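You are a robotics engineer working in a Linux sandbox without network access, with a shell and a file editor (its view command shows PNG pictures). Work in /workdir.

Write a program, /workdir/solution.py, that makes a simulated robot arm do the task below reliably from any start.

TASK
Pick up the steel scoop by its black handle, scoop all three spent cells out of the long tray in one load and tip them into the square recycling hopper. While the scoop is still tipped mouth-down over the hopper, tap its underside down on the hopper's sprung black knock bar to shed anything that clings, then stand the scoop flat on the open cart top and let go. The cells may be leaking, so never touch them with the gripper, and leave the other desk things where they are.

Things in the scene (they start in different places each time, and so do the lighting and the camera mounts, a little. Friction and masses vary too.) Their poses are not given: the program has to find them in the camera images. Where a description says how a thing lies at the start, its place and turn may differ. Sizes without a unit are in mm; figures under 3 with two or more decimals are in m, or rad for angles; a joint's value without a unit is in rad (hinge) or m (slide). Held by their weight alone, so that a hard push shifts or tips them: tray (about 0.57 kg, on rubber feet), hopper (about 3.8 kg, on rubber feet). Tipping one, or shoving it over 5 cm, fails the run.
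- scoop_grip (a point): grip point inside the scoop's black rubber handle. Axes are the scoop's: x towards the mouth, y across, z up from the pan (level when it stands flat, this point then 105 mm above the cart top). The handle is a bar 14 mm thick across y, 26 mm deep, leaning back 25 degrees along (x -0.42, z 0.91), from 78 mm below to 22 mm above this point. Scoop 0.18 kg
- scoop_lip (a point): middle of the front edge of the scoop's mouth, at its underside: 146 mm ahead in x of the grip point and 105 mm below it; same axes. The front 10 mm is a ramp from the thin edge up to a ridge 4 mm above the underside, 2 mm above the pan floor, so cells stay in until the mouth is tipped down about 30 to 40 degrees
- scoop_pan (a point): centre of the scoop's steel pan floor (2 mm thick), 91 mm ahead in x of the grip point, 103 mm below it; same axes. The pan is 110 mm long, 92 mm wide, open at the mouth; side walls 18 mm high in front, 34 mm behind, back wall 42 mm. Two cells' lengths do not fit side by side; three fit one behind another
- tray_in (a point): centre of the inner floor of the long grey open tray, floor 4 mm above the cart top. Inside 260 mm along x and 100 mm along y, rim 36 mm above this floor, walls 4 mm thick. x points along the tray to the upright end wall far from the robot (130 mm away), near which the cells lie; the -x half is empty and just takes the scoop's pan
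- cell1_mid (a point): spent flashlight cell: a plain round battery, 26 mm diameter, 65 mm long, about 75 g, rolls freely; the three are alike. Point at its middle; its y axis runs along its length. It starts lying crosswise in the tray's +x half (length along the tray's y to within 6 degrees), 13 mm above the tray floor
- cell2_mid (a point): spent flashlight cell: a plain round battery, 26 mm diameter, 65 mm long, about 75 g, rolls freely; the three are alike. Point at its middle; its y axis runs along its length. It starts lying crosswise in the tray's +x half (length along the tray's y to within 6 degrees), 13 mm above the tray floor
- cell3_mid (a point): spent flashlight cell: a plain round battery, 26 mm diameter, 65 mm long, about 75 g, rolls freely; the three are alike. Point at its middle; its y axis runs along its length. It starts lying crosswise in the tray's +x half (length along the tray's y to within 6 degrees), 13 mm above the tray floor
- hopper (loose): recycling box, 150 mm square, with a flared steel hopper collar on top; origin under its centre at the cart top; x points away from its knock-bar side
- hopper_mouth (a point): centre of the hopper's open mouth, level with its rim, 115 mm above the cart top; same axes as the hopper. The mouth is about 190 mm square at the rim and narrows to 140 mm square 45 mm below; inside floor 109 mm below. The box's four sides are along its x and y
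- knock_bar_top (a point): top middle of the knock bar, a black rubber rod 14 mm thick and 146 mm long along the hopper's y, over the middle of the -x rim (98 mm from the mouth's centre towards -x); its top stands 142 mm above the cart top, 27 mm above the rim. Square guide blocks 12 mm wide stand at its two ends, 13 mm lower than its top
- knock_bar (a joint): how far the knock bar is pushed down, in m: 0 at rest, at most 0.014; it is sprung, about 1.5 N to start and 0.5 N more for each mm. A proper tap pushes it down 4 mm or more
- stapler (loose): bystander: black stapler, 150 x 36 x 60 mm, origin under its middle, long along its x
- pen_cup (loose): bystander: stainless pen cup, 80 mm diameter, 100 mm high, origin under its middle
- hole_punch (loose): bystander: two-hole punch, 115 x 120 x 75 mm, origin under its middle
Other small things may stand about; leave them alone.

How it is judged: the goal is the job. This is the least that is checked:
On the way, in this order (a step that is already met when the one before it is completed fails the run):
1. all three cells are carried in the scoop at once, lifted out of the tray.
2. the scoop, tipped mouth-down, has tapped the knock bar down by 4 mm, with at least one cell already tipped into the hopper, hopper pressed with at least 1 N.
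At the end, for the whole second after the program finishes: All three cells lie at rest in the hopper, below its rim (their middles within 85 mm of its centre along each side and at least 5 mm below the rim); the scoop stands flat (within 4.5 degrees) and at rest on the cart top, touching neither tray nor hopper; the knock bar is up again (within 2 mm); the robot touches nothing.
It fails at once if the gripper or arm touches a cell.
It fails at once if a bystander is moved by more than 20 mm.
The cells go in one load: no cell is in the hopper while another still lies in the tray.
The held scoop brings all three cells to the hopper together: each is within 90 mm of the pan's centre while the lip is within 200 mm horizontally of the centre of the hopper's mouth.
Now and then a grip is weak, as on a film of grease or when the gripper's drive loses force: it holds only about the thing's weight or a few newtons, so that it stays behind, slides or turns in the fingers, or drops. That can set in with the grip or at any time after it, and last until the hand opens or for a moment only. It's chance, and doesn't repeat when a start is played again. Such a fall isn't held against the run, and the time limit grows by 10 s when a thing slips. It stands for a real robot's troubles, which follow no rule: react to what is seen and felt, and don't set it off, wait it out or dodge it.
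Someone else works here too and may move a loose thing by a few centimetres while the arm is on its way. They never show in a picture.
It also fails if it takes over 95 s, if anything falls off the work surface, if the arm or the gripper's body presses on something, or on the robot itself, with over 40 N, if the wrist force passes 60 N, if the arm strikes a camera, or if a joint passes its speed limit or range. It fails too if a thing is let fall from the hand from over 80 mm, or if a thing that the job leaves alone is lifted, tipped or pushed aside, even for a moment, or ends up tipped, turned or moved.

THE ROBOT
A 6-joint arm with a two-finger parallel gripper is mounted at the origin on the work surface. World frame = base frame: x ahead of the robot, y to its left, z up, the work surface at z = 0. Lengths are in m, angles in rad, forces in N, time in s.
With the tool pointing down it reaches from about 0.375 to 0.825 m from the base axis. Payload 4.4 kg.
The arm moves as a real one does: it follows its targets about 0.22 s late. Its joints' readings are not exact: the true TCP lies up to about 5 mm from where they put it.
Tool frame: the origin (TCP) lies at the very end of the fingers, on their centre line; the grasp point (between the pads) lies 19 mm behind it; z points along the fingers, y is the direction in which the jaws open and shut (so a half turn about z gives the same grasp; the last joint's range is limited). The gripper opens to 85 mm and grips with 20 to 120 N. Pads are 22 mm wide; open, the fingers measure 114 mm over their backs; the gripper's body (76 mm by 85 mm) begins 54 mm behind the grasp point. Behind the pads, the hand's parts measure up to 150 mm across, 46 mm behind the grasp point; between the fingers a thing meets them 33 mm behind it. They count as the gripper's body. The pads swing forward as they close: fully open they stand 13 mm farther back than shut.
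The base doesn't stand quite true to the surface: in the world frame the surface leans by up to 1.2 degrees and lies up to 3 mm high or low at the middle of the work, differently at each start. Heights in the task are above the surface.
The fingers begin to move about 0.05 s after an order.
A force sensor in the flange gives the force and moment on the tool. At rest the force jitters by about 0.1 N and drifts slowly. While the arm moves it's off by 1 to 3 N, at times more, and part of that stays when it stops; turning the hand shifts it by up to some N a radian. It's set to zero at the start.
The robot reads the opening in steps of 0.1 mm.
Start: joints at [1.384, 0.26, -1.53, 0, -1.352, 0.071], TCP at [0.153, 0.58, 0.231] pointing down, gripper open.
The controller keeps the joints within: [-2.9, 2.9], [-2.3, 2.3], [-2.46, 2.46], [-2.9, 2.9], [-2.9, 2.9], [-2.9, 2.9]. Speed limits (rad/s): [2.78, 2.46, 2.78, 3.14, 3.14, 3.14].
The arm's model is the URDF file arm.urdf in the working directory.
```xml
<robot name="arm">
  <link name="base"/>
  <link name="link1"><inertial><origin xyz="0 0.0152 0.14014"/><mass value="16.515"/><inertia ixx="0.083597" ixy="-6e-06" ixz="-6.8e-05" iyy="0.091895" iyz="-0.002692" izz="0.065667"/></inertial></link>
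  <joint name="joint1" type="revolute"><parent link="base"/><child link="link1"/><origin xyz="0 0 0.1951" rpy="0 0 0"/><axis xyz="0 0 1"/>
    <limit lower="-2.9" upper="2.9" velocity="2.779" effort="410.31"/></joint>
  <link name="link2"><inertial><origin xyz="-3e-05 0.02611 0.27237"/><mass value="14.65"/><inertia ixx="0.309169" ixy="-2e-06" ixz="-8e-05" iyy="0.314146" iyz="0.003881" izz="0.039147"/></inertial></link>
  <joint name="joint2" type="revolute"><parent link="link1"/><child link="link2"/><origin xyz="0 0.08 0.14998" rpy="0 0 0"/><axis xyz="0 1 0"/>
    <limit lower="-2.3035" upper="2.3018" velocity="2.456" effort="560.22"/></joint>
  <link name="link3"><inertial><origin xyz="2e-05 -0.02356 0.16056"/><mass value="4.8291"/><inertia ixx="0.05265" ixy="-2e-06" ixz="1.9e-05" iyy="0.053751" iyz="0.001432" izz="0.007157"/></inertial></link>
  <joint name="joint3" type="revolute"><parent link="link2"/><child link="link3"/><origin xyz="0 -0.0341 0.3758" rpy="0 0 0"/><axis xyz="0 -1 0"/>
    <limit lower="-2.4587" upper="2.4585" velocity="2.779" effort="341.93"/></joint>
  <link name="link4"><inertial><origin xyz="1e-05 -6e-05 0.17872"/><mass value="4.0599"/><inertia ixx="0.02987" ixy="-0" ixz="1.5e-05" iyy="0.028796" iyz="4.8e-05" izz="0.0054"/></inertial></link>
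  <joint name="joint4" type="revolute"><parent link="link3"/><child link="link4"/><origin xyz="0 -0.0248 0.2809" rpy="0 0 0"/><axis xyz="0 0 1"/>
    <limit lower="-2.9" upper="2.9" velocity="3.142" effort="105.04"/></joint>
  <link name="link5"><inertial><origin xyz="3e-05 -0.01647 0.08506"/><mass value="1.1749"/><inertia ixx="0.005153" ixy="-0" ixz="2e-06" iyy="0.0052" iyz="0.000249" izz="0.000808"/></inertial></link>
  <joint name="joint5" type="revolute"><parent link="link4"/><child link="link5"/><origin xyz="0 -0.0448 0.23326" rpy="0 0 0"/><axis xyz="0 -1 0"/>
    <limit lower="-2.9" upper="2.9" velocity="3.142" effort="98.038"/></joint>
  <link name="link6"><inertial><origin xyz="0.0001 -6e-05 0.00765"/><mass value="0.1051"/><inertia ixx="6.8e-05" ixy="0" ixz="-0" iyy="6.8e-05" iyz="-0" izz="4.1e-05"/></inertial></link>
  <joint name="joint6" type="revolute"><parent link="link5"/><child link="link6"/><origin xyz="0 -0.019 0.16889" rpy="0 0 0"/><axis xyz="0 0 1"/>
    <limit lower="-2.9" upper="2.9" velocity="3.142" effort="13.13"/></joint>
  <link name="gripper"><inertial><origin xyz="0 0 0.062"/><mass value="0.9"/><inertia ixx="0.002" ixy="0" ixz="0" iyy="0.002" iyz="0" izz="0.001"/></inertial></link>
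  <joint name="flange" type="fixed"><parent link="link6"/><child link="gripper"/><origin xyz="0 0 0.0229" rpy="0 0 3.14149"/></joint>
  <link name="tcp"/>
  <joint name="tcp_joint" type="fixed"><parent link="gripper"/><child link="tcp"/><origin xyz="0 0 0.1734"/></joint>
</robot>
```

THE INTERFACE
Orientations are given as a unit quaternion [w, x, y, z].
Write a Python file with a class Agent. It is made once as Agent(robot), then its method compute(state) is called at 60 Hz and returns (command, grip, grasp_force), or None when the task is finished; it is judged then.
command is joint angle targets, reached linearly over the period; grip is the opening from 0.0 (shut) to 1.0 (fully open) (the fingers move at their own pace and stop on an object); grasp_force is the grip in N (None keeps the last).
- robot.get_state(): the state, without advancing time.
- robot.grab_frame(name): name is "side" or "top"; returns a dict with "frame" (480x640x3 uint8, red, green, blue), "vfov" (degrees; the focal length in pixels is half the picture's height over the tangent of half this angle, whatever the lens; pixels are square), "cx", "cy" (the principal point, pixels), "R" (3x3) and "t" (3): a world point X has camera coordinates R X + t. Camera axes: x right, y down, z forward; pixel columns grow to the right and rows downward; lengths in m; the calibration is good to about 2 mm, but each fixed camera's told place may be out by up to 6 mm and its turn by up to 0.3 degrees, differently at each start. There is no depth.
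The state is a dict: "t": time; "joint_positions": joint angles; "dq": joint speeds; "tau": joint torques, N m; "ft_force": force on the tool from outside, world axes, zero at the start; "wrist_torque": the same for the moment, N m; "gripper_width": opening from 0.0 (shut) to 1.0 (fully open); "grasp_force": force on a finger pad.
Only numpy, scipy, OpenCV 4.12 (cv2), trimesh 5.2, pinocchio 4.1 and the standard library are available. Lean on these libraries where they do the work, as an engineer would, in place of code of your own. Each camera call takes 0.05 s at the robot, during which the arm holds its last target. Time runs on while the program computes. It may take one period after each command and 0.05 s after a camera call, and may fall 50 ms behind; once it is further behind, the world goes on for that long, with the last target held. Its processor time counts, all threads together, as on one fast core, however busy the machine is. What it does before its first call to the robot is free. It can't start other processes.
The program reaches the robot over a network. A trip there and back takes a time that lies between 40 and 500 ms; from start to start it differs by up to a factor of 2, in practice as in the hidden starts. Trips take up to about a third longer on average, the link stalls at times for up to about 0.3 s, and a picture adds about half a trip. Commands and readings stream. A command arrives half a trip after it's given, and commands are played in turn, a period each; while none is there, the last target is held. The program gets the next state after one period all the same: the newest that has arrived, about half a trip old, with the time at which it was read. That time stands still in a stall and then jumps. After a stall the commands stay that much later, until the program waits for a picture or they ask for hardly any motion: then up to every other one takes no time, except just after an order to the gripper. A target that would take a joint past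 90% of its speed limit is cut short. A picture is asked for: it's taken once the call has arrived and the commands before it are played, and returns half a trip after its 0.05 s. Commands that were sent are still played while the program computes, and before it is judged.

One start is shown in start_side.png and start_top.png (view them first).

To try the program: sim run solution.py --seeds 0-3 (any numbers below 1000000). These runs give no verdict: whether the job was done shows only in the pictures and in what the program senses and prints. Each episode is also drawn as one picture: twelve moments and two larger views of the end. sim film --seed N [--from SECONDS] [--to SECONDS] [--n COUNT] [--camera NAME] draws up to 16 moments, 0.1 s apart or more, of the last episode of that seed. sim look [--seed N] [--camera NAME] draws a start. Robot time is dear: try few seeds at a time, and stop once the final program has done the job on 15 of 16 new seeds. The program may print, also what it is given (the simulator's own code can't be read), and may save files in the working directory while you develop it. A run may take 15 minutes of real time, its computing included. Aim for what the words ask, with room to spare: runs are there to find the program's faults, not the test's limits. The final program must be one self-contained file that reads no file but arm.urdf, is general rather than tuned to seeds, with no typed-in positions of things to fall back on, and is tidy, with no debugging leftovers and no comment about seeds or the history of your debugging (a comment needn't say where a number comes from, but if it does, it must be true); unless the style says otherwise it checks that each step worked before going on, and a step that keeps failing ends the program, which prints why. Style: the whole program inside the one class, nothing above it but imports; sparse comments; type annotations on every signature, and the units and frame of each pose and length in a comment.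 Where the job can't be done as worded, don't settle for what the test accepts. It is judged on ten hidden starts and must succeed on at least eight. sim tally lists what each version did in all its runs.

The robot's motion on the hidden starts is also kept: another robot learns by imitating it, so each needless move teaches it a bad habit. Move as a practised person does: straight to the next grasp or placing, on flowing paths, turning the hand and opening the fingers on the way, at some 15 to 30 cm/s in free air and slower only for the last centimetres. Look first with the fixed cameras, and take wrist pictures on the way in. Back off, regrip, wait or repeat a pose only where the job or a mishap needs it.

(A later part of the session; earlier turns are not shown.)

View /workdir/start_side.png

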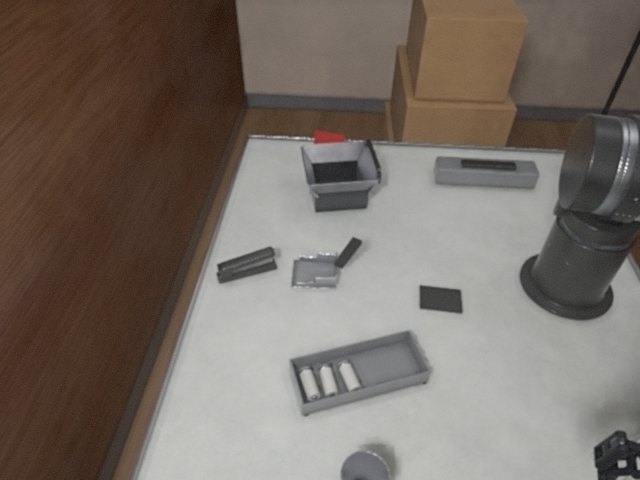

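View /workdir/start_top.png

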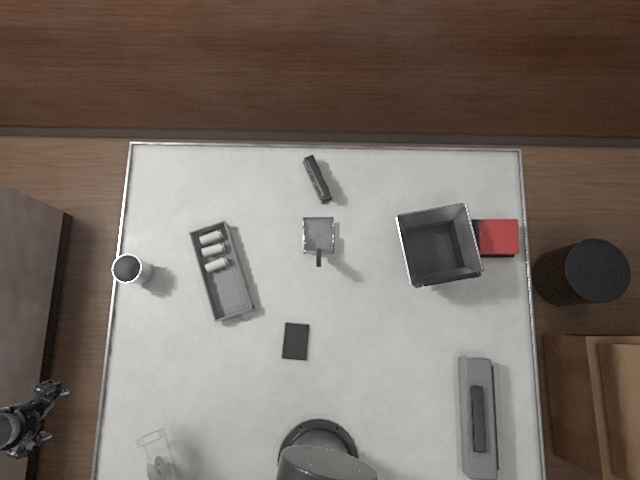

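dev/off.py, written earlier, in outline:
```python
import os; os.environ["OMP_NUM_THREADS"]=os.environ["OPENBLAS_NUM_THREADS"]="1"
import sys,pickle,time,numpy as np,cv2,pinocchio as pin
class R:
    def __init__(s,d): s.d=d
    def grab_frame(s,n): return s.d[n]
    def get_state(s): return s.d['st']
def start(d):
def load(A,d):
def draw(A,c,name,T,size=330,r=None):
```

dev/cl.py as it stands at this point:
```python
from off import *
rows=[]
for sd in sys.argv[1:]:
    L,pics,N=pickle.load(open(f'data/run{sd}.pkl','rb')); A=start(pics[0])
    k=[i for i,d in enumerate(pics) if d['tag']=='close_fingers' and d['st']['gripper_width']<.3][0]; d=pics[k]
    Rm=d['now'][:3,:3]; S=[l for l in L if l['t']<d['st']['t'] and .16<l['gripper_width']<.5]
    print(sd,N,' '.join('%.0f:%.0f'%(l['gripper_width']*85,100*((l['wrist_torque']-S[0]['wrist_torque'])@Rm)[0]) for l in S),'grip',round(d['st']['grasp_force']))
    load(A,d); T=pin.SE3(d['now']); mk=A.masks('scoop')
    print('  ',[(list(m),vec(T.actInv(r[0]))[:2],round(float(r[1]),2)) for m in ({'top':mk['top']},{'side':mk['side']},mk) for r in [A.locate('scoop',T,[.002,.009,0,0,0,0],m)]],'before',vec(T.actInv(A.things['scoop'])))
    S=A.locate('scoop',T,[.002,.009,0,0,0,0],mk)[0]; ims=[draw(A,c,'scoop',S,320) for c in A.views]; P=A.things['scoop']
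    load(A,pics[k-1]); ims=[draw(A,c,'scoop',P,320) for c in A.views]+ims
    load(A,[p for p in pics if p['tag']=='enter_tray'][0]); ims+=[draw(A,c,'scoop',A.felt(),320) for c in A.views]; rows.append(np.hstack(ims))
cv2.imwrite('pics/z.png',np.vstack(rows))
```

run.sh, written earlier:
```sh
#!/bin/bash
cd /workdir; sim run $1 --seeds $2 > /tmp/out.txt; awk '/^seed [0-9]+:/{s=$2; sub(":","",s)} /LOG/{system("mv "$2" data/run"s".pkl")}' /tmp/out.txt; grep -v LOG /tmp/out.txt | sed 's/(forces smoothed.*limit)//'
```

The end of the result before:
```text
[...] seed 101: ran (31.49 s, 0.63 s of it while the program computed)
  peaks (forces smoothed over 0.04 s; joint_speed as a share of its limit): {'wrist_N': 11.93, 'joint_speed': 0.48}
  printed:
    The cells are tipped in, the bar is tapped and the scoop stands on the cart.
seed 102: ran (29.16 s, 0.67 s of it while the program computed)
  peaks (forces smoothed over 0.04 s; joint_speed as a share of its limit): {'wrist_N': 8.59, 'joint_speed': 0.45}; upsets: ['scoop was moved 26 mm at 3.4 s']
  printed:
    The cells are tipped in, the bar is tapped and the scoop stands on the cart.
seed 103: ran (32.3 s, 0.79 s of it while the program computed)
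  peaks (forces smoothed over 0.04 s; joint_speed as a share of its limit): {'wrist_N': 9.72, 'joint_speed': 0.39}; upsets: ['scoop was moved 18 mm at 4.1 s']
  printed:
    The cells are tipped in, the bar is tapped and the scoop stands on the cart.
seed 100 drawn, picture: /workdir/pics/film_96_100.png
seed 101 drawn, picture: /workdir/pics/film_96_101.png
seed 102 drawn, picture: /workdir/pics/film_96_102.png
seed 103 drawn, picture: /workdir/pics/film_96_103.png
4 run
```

```bash
cd /workdir; cat > dev/ends.py <<'EOF'
import sys,glob,os,cv2,numpy as np
rows=[]
for s in sys.argv[1:]:
    im=cv2.imread(max(glob.glob(f'pics/film_*_{s}.png'),key=os.path.getmtime))
    mid=np.vstack([np.hstack([im[225:450,600:900],im[225:450,900:1200]]),im[450:675,0:600]])
    r=np.hstack([mid,im[675:]]); cv2.putText(r,s,(700,25),0,.8,(0,255,255),2); rows.append(r)
cv2.imwrite('pics/ends.png',np.vstack(rows))
EOF
python3 dev/ends.py 100 101 102 103
```

View /workdir/pics/ends.png

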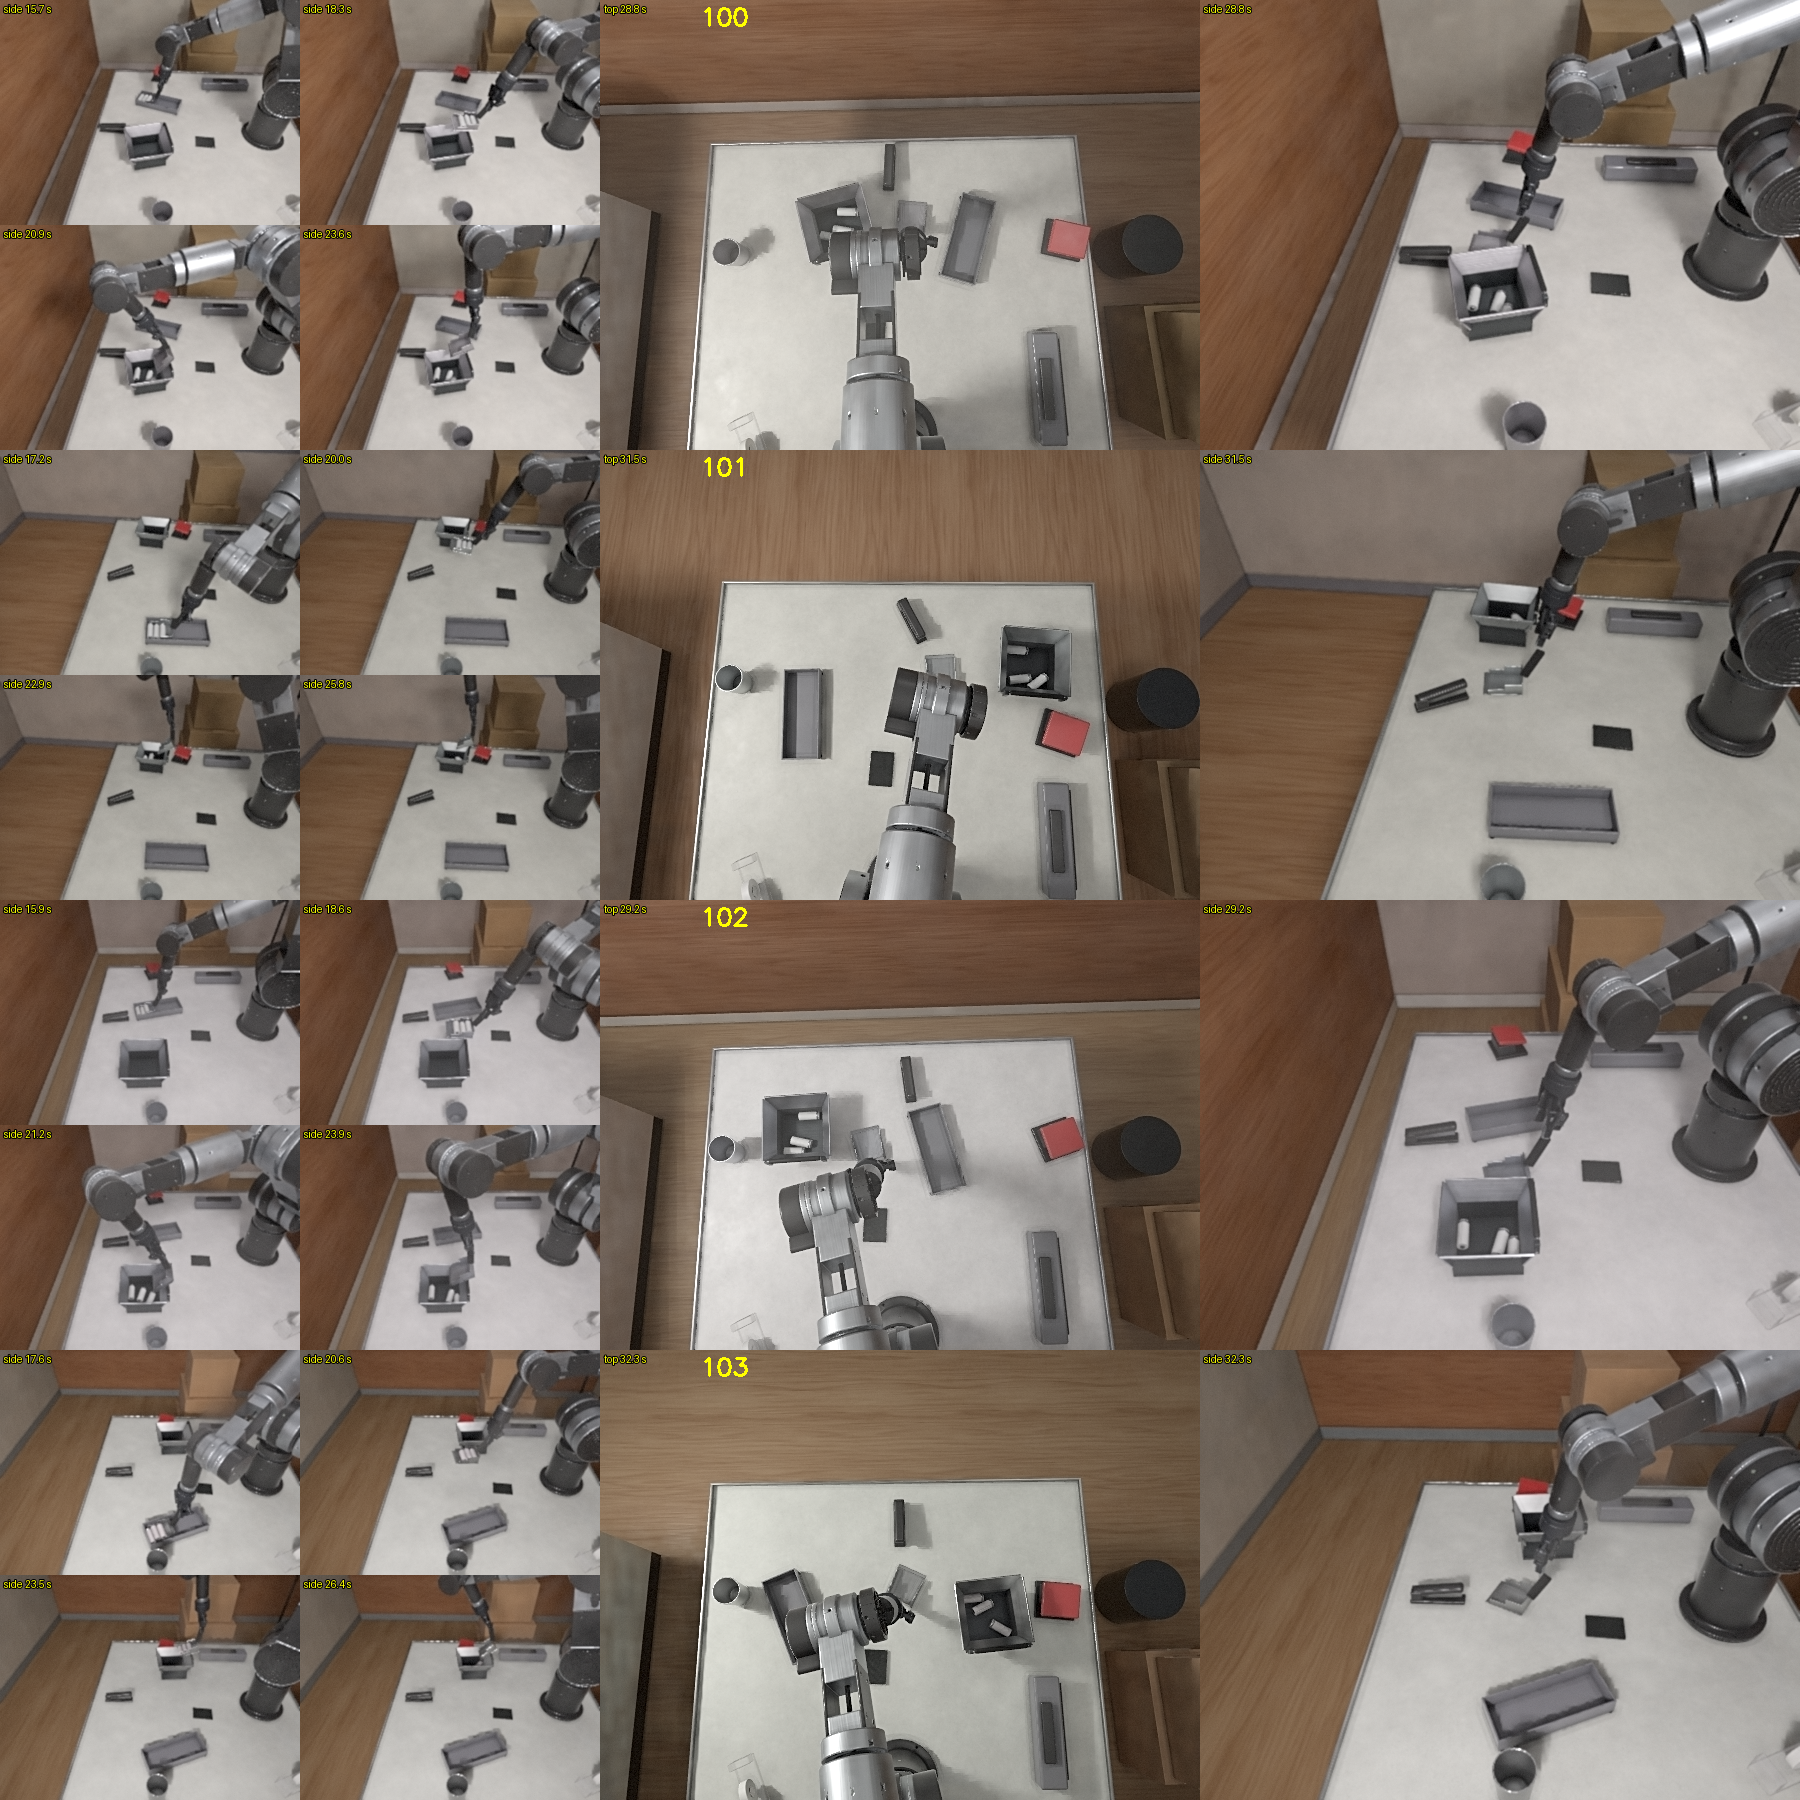

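```bash
cd /workdir; sim run solution.py --seeds 104-107 | sed 's/(forces smoothed.*limit)//'; python3 dev/ends.py 104 105 106 107
```

View /workdir/pics/ends.png

```text
seed 104: ran (29.7 s, 0.79 s of it while the program computed)
  peaks : {'wrist_N': 13.77, 'joint_speed': 0.43}
  printed:
    The cells are tipped in, the bar is tapped and the scoop stands on the cart.
seed 105: ran (31.92 s, 0.71 s of it while the program computed)
  peaks : {'wrist_N': 18.08, 'joint_speed': 0.47}; upsets: ['scoop was moved 29 mm at 4.5 s']
  printed:
    The cells are tipped in, the bar is tapped and the scoop stands on the cart.
seed 106: ran (29.17 s, 0.81 s of it while the program computed)
  peaks : {'wrist_N': 51.41, 'joint_speed': 0.44}
  printed:
    The cells are tipped in, the bar is tapped and the scoop stands on the cart.
seed 107: ran (35.44 s, 0.75 s of it while the program computed)
  peaks : {'wrist_N': 11.88, 'joint_speed': 0.46}
  printed:
    6.9 s: the grip is weak; gripping again.
    8.1 s: the grip on the handle gave way; recovering.
    The cells are tipped in, the bar is tapped and the scoop stands on the cart.
seed 104 drawn, picture: /workdir/pics/film_100_104.png
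seed 105 drawn, picture: /workdir/pics/film_100_105.png
seed 106 drawn, picture: /workdir/pics/film_100_106.png
seed 107 drawn, picture: /workdir/pics/film_100_107.png
4 run
```

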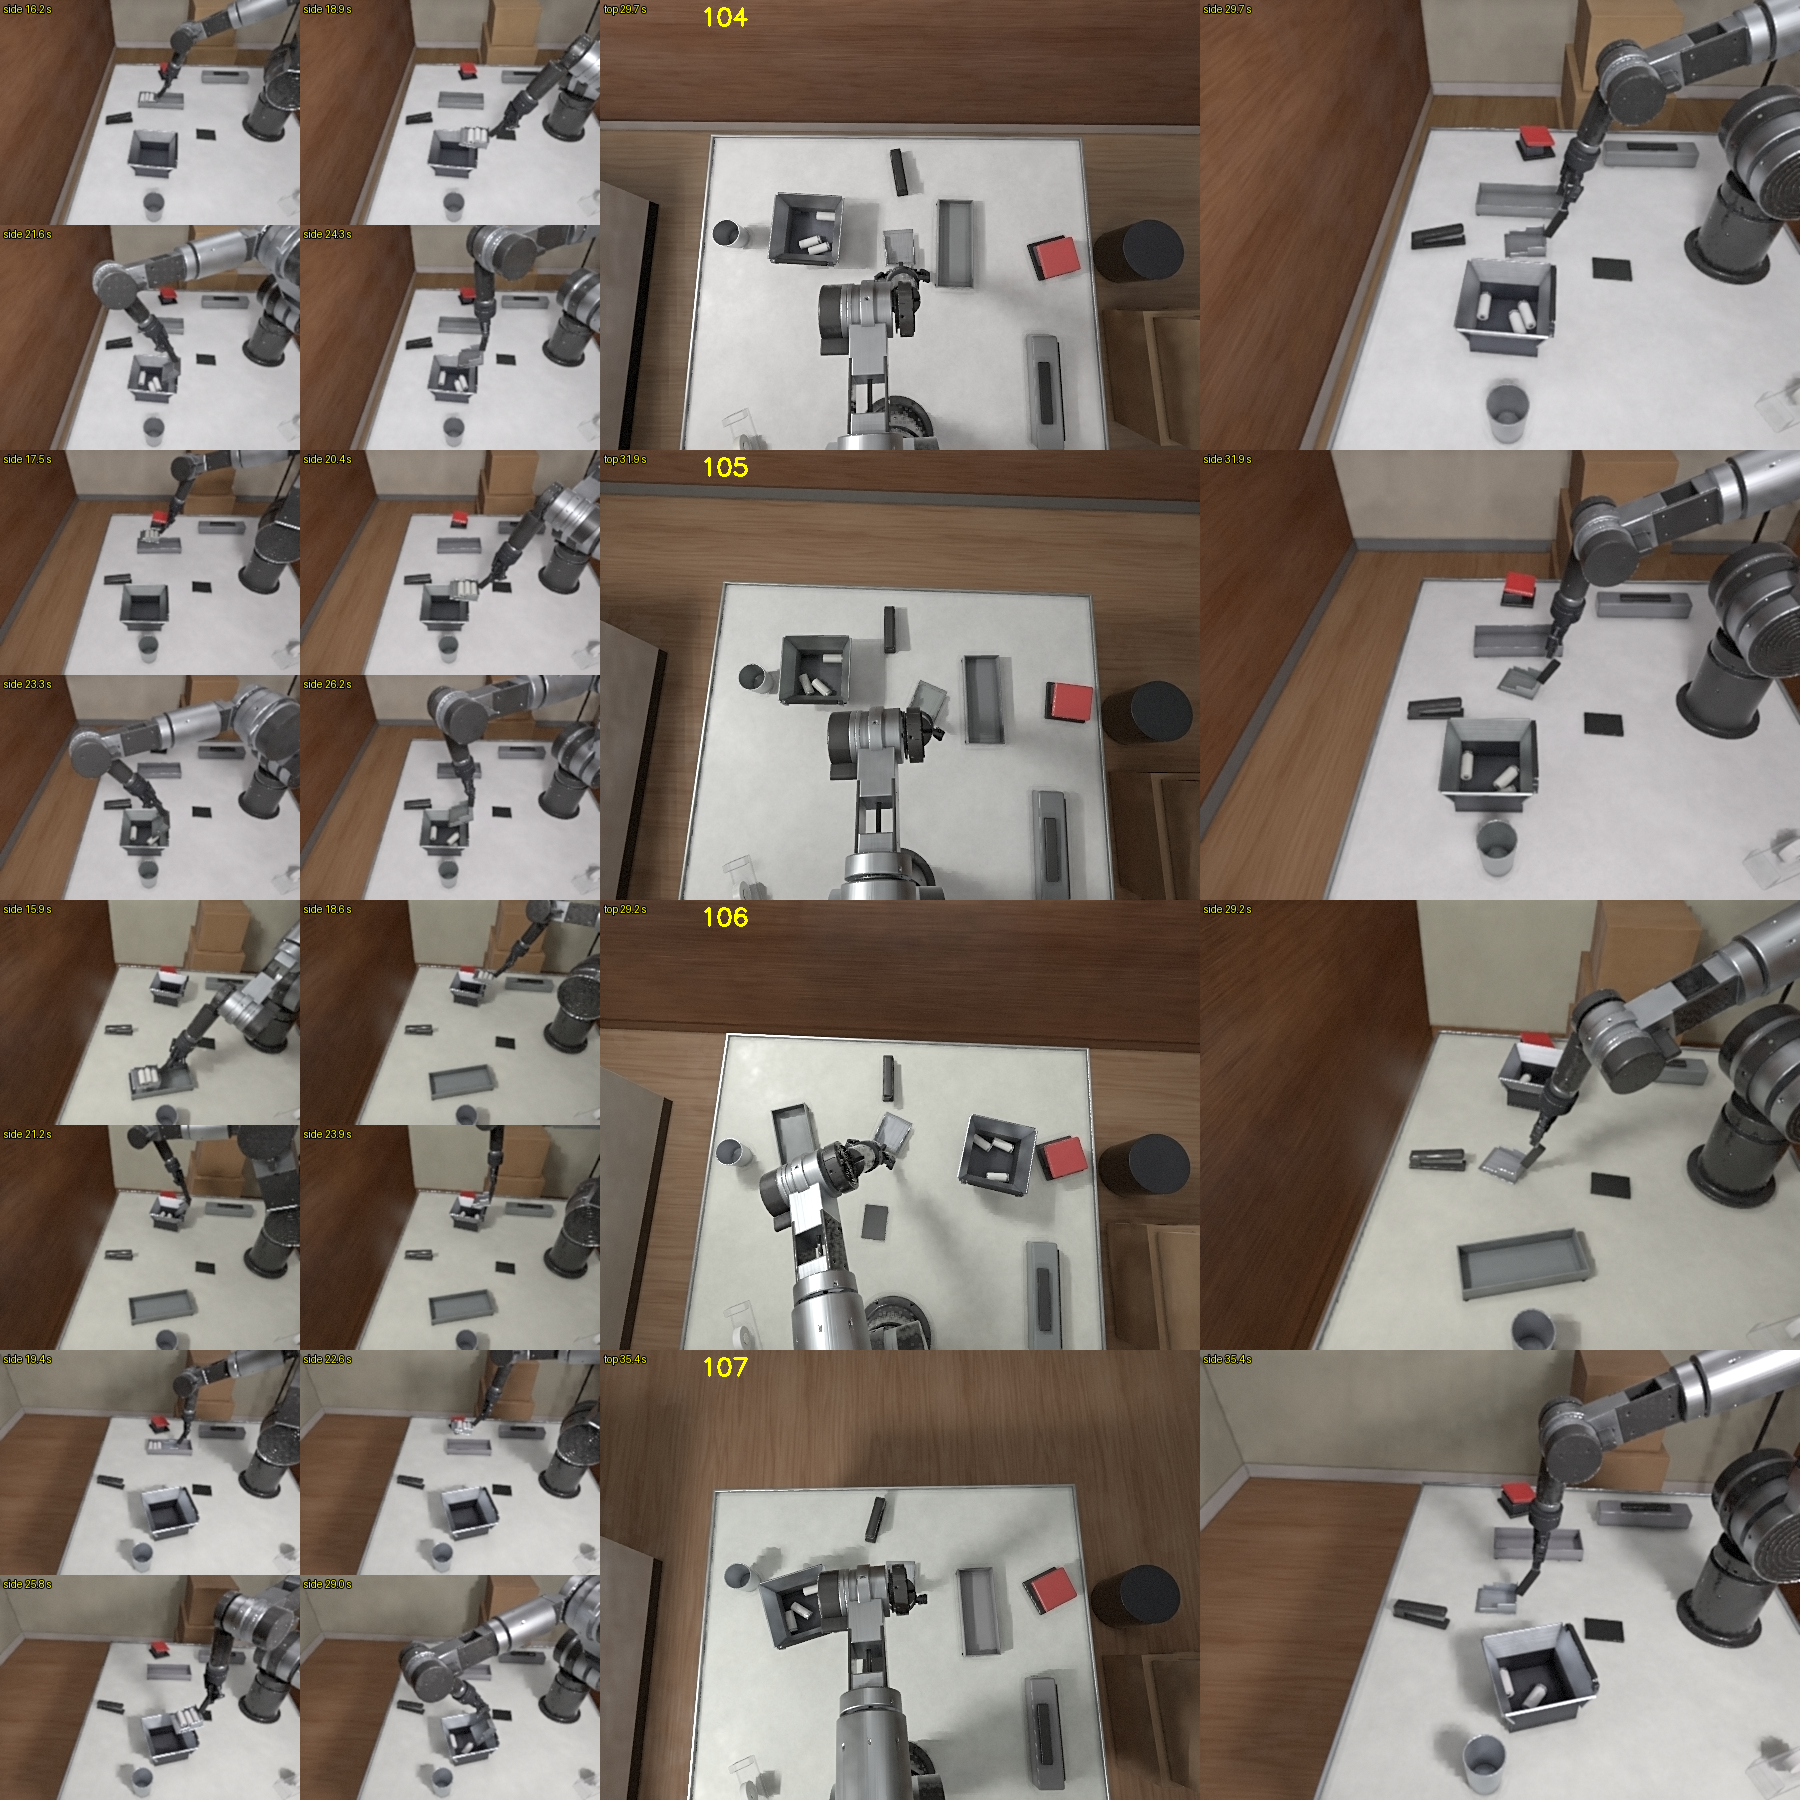

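```bash
cd /workdir; sim film --seed 106 --from 25.5 --to 29 --n 16; dev/run.sh dev/w.py 106; python3 - <<'EOF'
import pickle,numpy as np,os
L=pickle.load(open('data/run106.pkl','rb'))[0]
i=int(np.argmax([np.linalg.norm(l['ft_force']) for l in L])); np.set_printoptions(suppress=True,precision=1,linewidth=200)
for l in L[i-90:i+30:4]: print(l['tag'],'%.2f'%l['t'],l['cmd'][:3]*1e3,l['pos'][:3]*1e3,np.degrees(l['pos'][3:]),l['ft_force'],np.degrees(l['joint_positions']),round(l['gripper_width']*85))
EOF
```

```text
picture: /workdir/pics/part_2_106.png
seed 106: ran (29.38 s, 0.82 s of it while the program computed)
  peaks : {'wrist_N': 41.79, 'joint_speed': 0.44}
  printed:
      touch -4.2 used -6.7
      turn 2.5 [-3.9 -0.   1.2] shift [-1.6 -6.6 -0.1] lean -15.0
      wall at [129.3  -0.    6.9]
      tap peak 5.7 at -2.0 sag -0.064
    The cells are tipped in, the bar is tapped and the scoop stands on the cart.
       {'sag00': 0.021, 'sag10': 0.082, 'sag01': 0.003}
seed 106 drawn, picture: /workdir/pics/film_101_106.png
1 run
put_d267 25.16 [586.2  30.9  52.9] [580.4  16.8 153.1] [  0.8   0.1 -22.1] [ 5.2 -3.9  1.3] [  17.3  -12.1 -117.1   -9.9  -63.2   43. ] 13
put_d267 25.23 [587.3  31.3  40.3] [583.6  23.1 140.6] [  0.8  -0.2 -22.2] [ 6.1 -4.9  1. ] [  18.2  -11.1 -118.   -10.5  -61.4   44.7] 13
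put_d267 25.29 [588.1  31.5  29.9] [585.7  27.1 125.8] [  0.8  -0.5 -22.3] [ 4.8 -5.2  0.9] [  18.8  -10.1 -118.9  -11.   -59.3   45.9] 13
put_d267 25.36 [588.2  31.5  21.6] [586.9  29.2 109.7] [  0.8  -0.6 -22.4] [ 5.4 -5.3  0.6] [  19.1   -9.  -120.   -11.5  -57.2   46.8] 13
put_d267 25.43 [587.7  31.3  15.5] [587.8  30.2  93.3] [  0.9  -0.7 -22.4] [ 5.  -4.7 -0.6] [  19.2   -7.9 -121.1  -11.9  -55.    47.6] 13
put_d267 25.48 [586.8  30.9  11.3] [588.4  30.7  79.4] [  0.9  -0.8 -22.5] [ 4.4 -5.1  0.2] [  19.3   -6.9 -121.9  -12.2  -53.2   48.2] 13
put_d267 25.56 [585.8  30.6   8.6] [589.   30.9  62.9] [  0.9  -0.8 -22.5] [ 5.4 -5.3  0.5] [  19.3   -5.7 -122.9  -12.6  -51.    48.9] 13
put_d267 25.62 [585.1  30.3   7.2] [589.3  31.   51.4] [  1.   -0.9 -22.5] [ 5.2 -4.7  0.8] [  19.3   -4.8 -123.5  -13.   -49.4   49.4] 13
put_d267 25.69 [584.6  30.1   6.5] [589.1  31.   38.8] [  0.9  -0.8 -22.5] [ 4.7 -4.9  0.7] [  19.3   -3.7 -124.1  -13.3  -47.8   49.9] 13
put_d267 25.76 [584.3  30.1   6.2] [588.8  31.   29.8] [  0.9  -0.8 -22.5] [ 4.2 -4.5 -0.8] [  19.3   -2.9 -124.5  -13.5  -46.7   50.3] 13
put_d275 25.82 [584.3  30.    5.9] [588.6  31.   22.7] [  0.9  -0.8 -22.5] [ 4.8 -4.3 -0.4] [  19.3   -2.2 -124.8  -13.7  -45.8   50.6] 13
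put_d275 25.89 [584.3  30.1   5.1] [587.6  30.8  17.1] [  0.8  -0.7 -22.5] [ 4.1 -5.1 -0. ] [  19.3   -1.7 -125.   -13.9  -45.2   50.8] 13
put_d275 25.95 [584.3  30.1   4.4] [586.7  30.5  13.4] [  0.7  -0.6 -22.5] [ 5.  -4.9 -0.1] [  19.3   -1.4 -125.2  -13.9  -44.9   50.9] 13
put_d275 26.02 [584.3  30.1   3.7] [585.9  30.3  10.5] [  0.7  -0.5 -22.5] [ 4.4 -5.  -0.1] [  19.3   -1.2 -125.3  -14.   -44.6   50.9] 13
put_d275 26.09 [584.3  30.1   2.9] [585.7  30.3   9.2] [  0.7  -0.5 -22.5] [ 4.5 -4.7  0.2] [  19.3   -1.1 -125.4  -14.   -44.5   51. ] 13
put_d275 26.16 [584.3  30.1   2.2] [585.8  30.3   8.5] [  0.7  -0.5 -22.5] [ 4.4 -4.8 -0. ] [  19.3   -1.  -125.4  -14.   -44.4   51. ] 13
put_d275 26.22 [584.3  30.1   1.5] [585.9  30.4   8. ] [  0.7  -0.5 -22.5] [ 4.4 -4.8  0.2] [  19.3   -1.  -125.4  -14.1  -44.3   51.1] 13
put_d275 26.29 [584.3  30.1   0.7] [585.8  30.4   7.1] [  0.7  -0.5 -22.5] [ 4.5 -5.  -0.2] [  19.3   -0.9 -125.5  -14.1  -44.2   51.1] 13
put_d275 26.36 [584.3  30.1   0. ] [585.5  30.3   5.9] [  0.7  -0.5 -22.5] [ 4.3 -4.4 -0.2] [  19.3   -0.8 -125.5  -14.1  -44.    51.1] 13
put_d275 26.43 [584.3  30.1  -0.7] [585.   30.2   4.5] [  0.6  -0.4 -22.5] [ 4.6 -4.6  0.2] [  19.3   -0.7 -125.6  -14.1  -43.9   51.2] 13
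put_d277 26.49 [584.3  30.1  -1.1] [585.   30.1   3.5] [  0.6  -0.4 -22.5] [ 1.1 -5.3 18.5] [  19.3   -0.5 -125.6  -14.2  -43.8   51.2] 13
put_d277 26.56 [584.3  30.1  -1.1] [585.9  30.1   3.2] [  0.6  -0.5 -22.5] [-1.  -4.1 35.1] [  19.3   -0.4 -125.6  -14.3  -43.7   51.3] 13
put_d277 26.62 [584.3  30.1  -1.1] [586.7  30.3   3.2] [  0.7  -0.6 -22.5] [-3.2 -4.8 43.7] [  19.3   -0.4 -125.6  -14.4  -43.6   51.3] 13
put_d277 26.69 [584.3  30.1  -1.1] [586.7  30.3   2.8] [  0.7  -0.6 -22.5] [ 1.8 -5.3 -1. ] [  19.3   -0.4 -125.6  -14.4  -43.5   51.3] 15
put_d277 26.76 [584.7  30.2  -0.7] [585.8  30.    1.6] [  0.6  -0.5 -22.5] [ 5.1 -5.   2.6] [  19.3   -0.3 -125.6  -14.4  -43.5   51.3] 25
put_d277 26.82 [586.   30.7   1. ] [585.   29.8   0.4] [  0.5  -0.4 -22.5] [ 4.5 -4.9  2. ] [  19.3   -0.2 -125.7  -14.4  -43.4   51.4] 33
put_d277 26.89 [587.5  31.2   4.4] [584.5  29.7  -0.7] [  0.5  -0.4 -22.5] [ 4.6 -4.8  1.7] [  19.3   -0.1 -125.7  -14.4  -43.4   51.4] 45
put_d277 26.96 [588.   31.4   9.7] [584.2  29.6  -1.3] [  0.5  -0.4 -22.5] [ 4.6 -4.7  1.8] [  19.3   -0.1 -125.8  -14.4  -43.3   51.4] 51
put_d277 27.02 [587.1  31.1  17.2] [584.3  29.7  -1.3] [  0.5  -0.4 -22.5] [ 5.  -4.7  2. ] [  19.3   -0.1 -125.8  -14.4  -43.3   51.4] 51
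put_d277 27.09 [585.2  30.5  26.6] [584.5  29.8  -1.3] [  0.5  -0.4 -22.5] [ 4.8 -4.6  1.8] [  19.3   -0.1 -125.8  -14.4  -43.3   51.4] 51
```

```bash
cd /workdir; cat > dev/zr.py <<'EOF'
from off import *
for sd in [4,5,6,7,8,9,10,11,12,15,36,37,38,39,40,41,42,43,44,45,46,47,106]:
    L,pics,N=pickle.load(open(f'data/run{sd}.pkl','rb'))
    k=[i for i,d in enumerate(pics) if d['tag']=='enter_tray'][0]; a,b=pics[k-1],pics[k]; p=[d for d in pics[:k] if d['tag']=='pick_up'][-1]
    z0=pin.SE3(a['now']).actInv(pin.SE3(a['things']['scoop'])).translation[2]
    dz=pin.SE3(a['held']).actInv(pin.SE3(b['held'])).translation[2]-z0
    S=[l for l in L if l['tag'].startswith('scoop') and 50<l['lip'][0]<100]
    P=[l for l in L if l['tag'].startswith('put_d')]; j=[i for i,l in enumerate(P) if l['jaws']>0][0]; spot=pin.SE3(pics[-1]['things']['scoop'])
    print(sd,'press %.1f refit z %.1f y %.1f floor %.1f | release h %.1f peak %.1f'%(a['st']['ft_force'][2]-p['st']['ft_force'][2],dz*1e3,b['shift'][1]*1e3,np.mean([l['lip'][2] for l in S]),(P[j]['pos'][2]-spot.translation[2])*1e3,max(l['ft_force'][2] for l in P[j-10:])-P[j-30]['ft_force'][2]))
EOF
python3 dev/zr.py; python3 dev/cl.py 106 | cut -c1-300
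```

```text
4 press 10.7 refit z 0.0 y -3.3 floor 2.4 | release h 0.5 peak 20.6
5 press 9.1 refit z -0.3 y -5.3 floor -0.6 | release h -0.3 peak 33.7
6 press 12.7 refit z -0.0 y -1.7 floor 0.9 | release h 0.2 peak 33.5
7 press 8.8 refit z 0.0 y -1.7 floor -1.1 | release h 0.9 peak 2.7
8 press 12.6 refit z -5.3 y -5.2 floor -4.3 | release h 0.9 peak 1.5
9 press 6.1 refit z -0.0 y -1.4 floor -2.0 | release h 0.9 peak 2.6
10 press 17.1 refit z -0.0 y -1.3 floor -1.5 | release h 0.9 peak 4.2
11 press 9.1 refit z -0.0 y -3.8 floor -0.6 | release h 0.9 peak 2.9
12 press 10.2 refit z 0.0 y -8.0 floor -3.8 | release h 1.0 peak 3.0
15 press 14.7 refit z 0.0 y 0.3 floor -1.0 | release h 3.3 peak 19.7
36 press 8.2 refit z 0.0 y 1.6 floor 2.8 | release h 0.9 peak 11.5
37 press 12.1 refit z -0.0 y -1.7 floor -3.4 | release h 0.9 peak 3.2
38 press 5.7 refit z -1.3 y -6.8 floor -0.2 | release h 0.9 peak 1.5
39 press 9.0 refit z 0.2 y -6.0 floor -2.4 | release h 0.9 peak 8.9
40 press 12.7 refit z -0.0 y -3.0 floor 17.7 | release h 0.9 peak 2.1
41 press 9.2 refit z -1.2 y -4.1 floor 0.1 | release h 1.0 peak 2.1
42 press 7.4 refit z 0.0 y -4.1 floor -1.1 | release h 0.8 peak 3.0
43 press 10.4 refit z 1.3 y -4.9 floor 1.8 | release h 1.7 peak 15.6
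44 press 7.8 refit z -0.0 y -1.5 floor 3.2 | release h 0.9 peak 3.7
45 press 12.7 refit z -0.0 y -3.0 floor 0.7 | release h 1.0 peak 2.9
46 press 9.0 refit z -0.0 y -1.4 floor -1.8 | release h 0.9 peak 3.1
47 press 11.9 refit z 0.0 y -2.5 floor 1.4 | release h 0.9 peak 12.7
106 press 9.8 refit z 5.3 y -6.6 floor 6.7 | release h 5.4 peak 45.2
106 {'sag00': 0.021, 'sag10': 0.082, 'sag01': 0.003} 42:0 38:-0 35:-2 33:1 32:0 29:0 27:-1 26:-1 25:0 24:1 23:0 22:2 21:1 20:7 19:0 18:-0 17:2 16:22 15:36 14:37 grip 78
   [(['top'], array([ 0.6, -8.9]), 0.68), (['side'], array([-0.5, -9.9]), 0.65), (['top', 'side'], array([-0.4, -9.5]), 0.71)] before [-0.9 -0.3 -1.1 -0.1  0.1  0. ]
```

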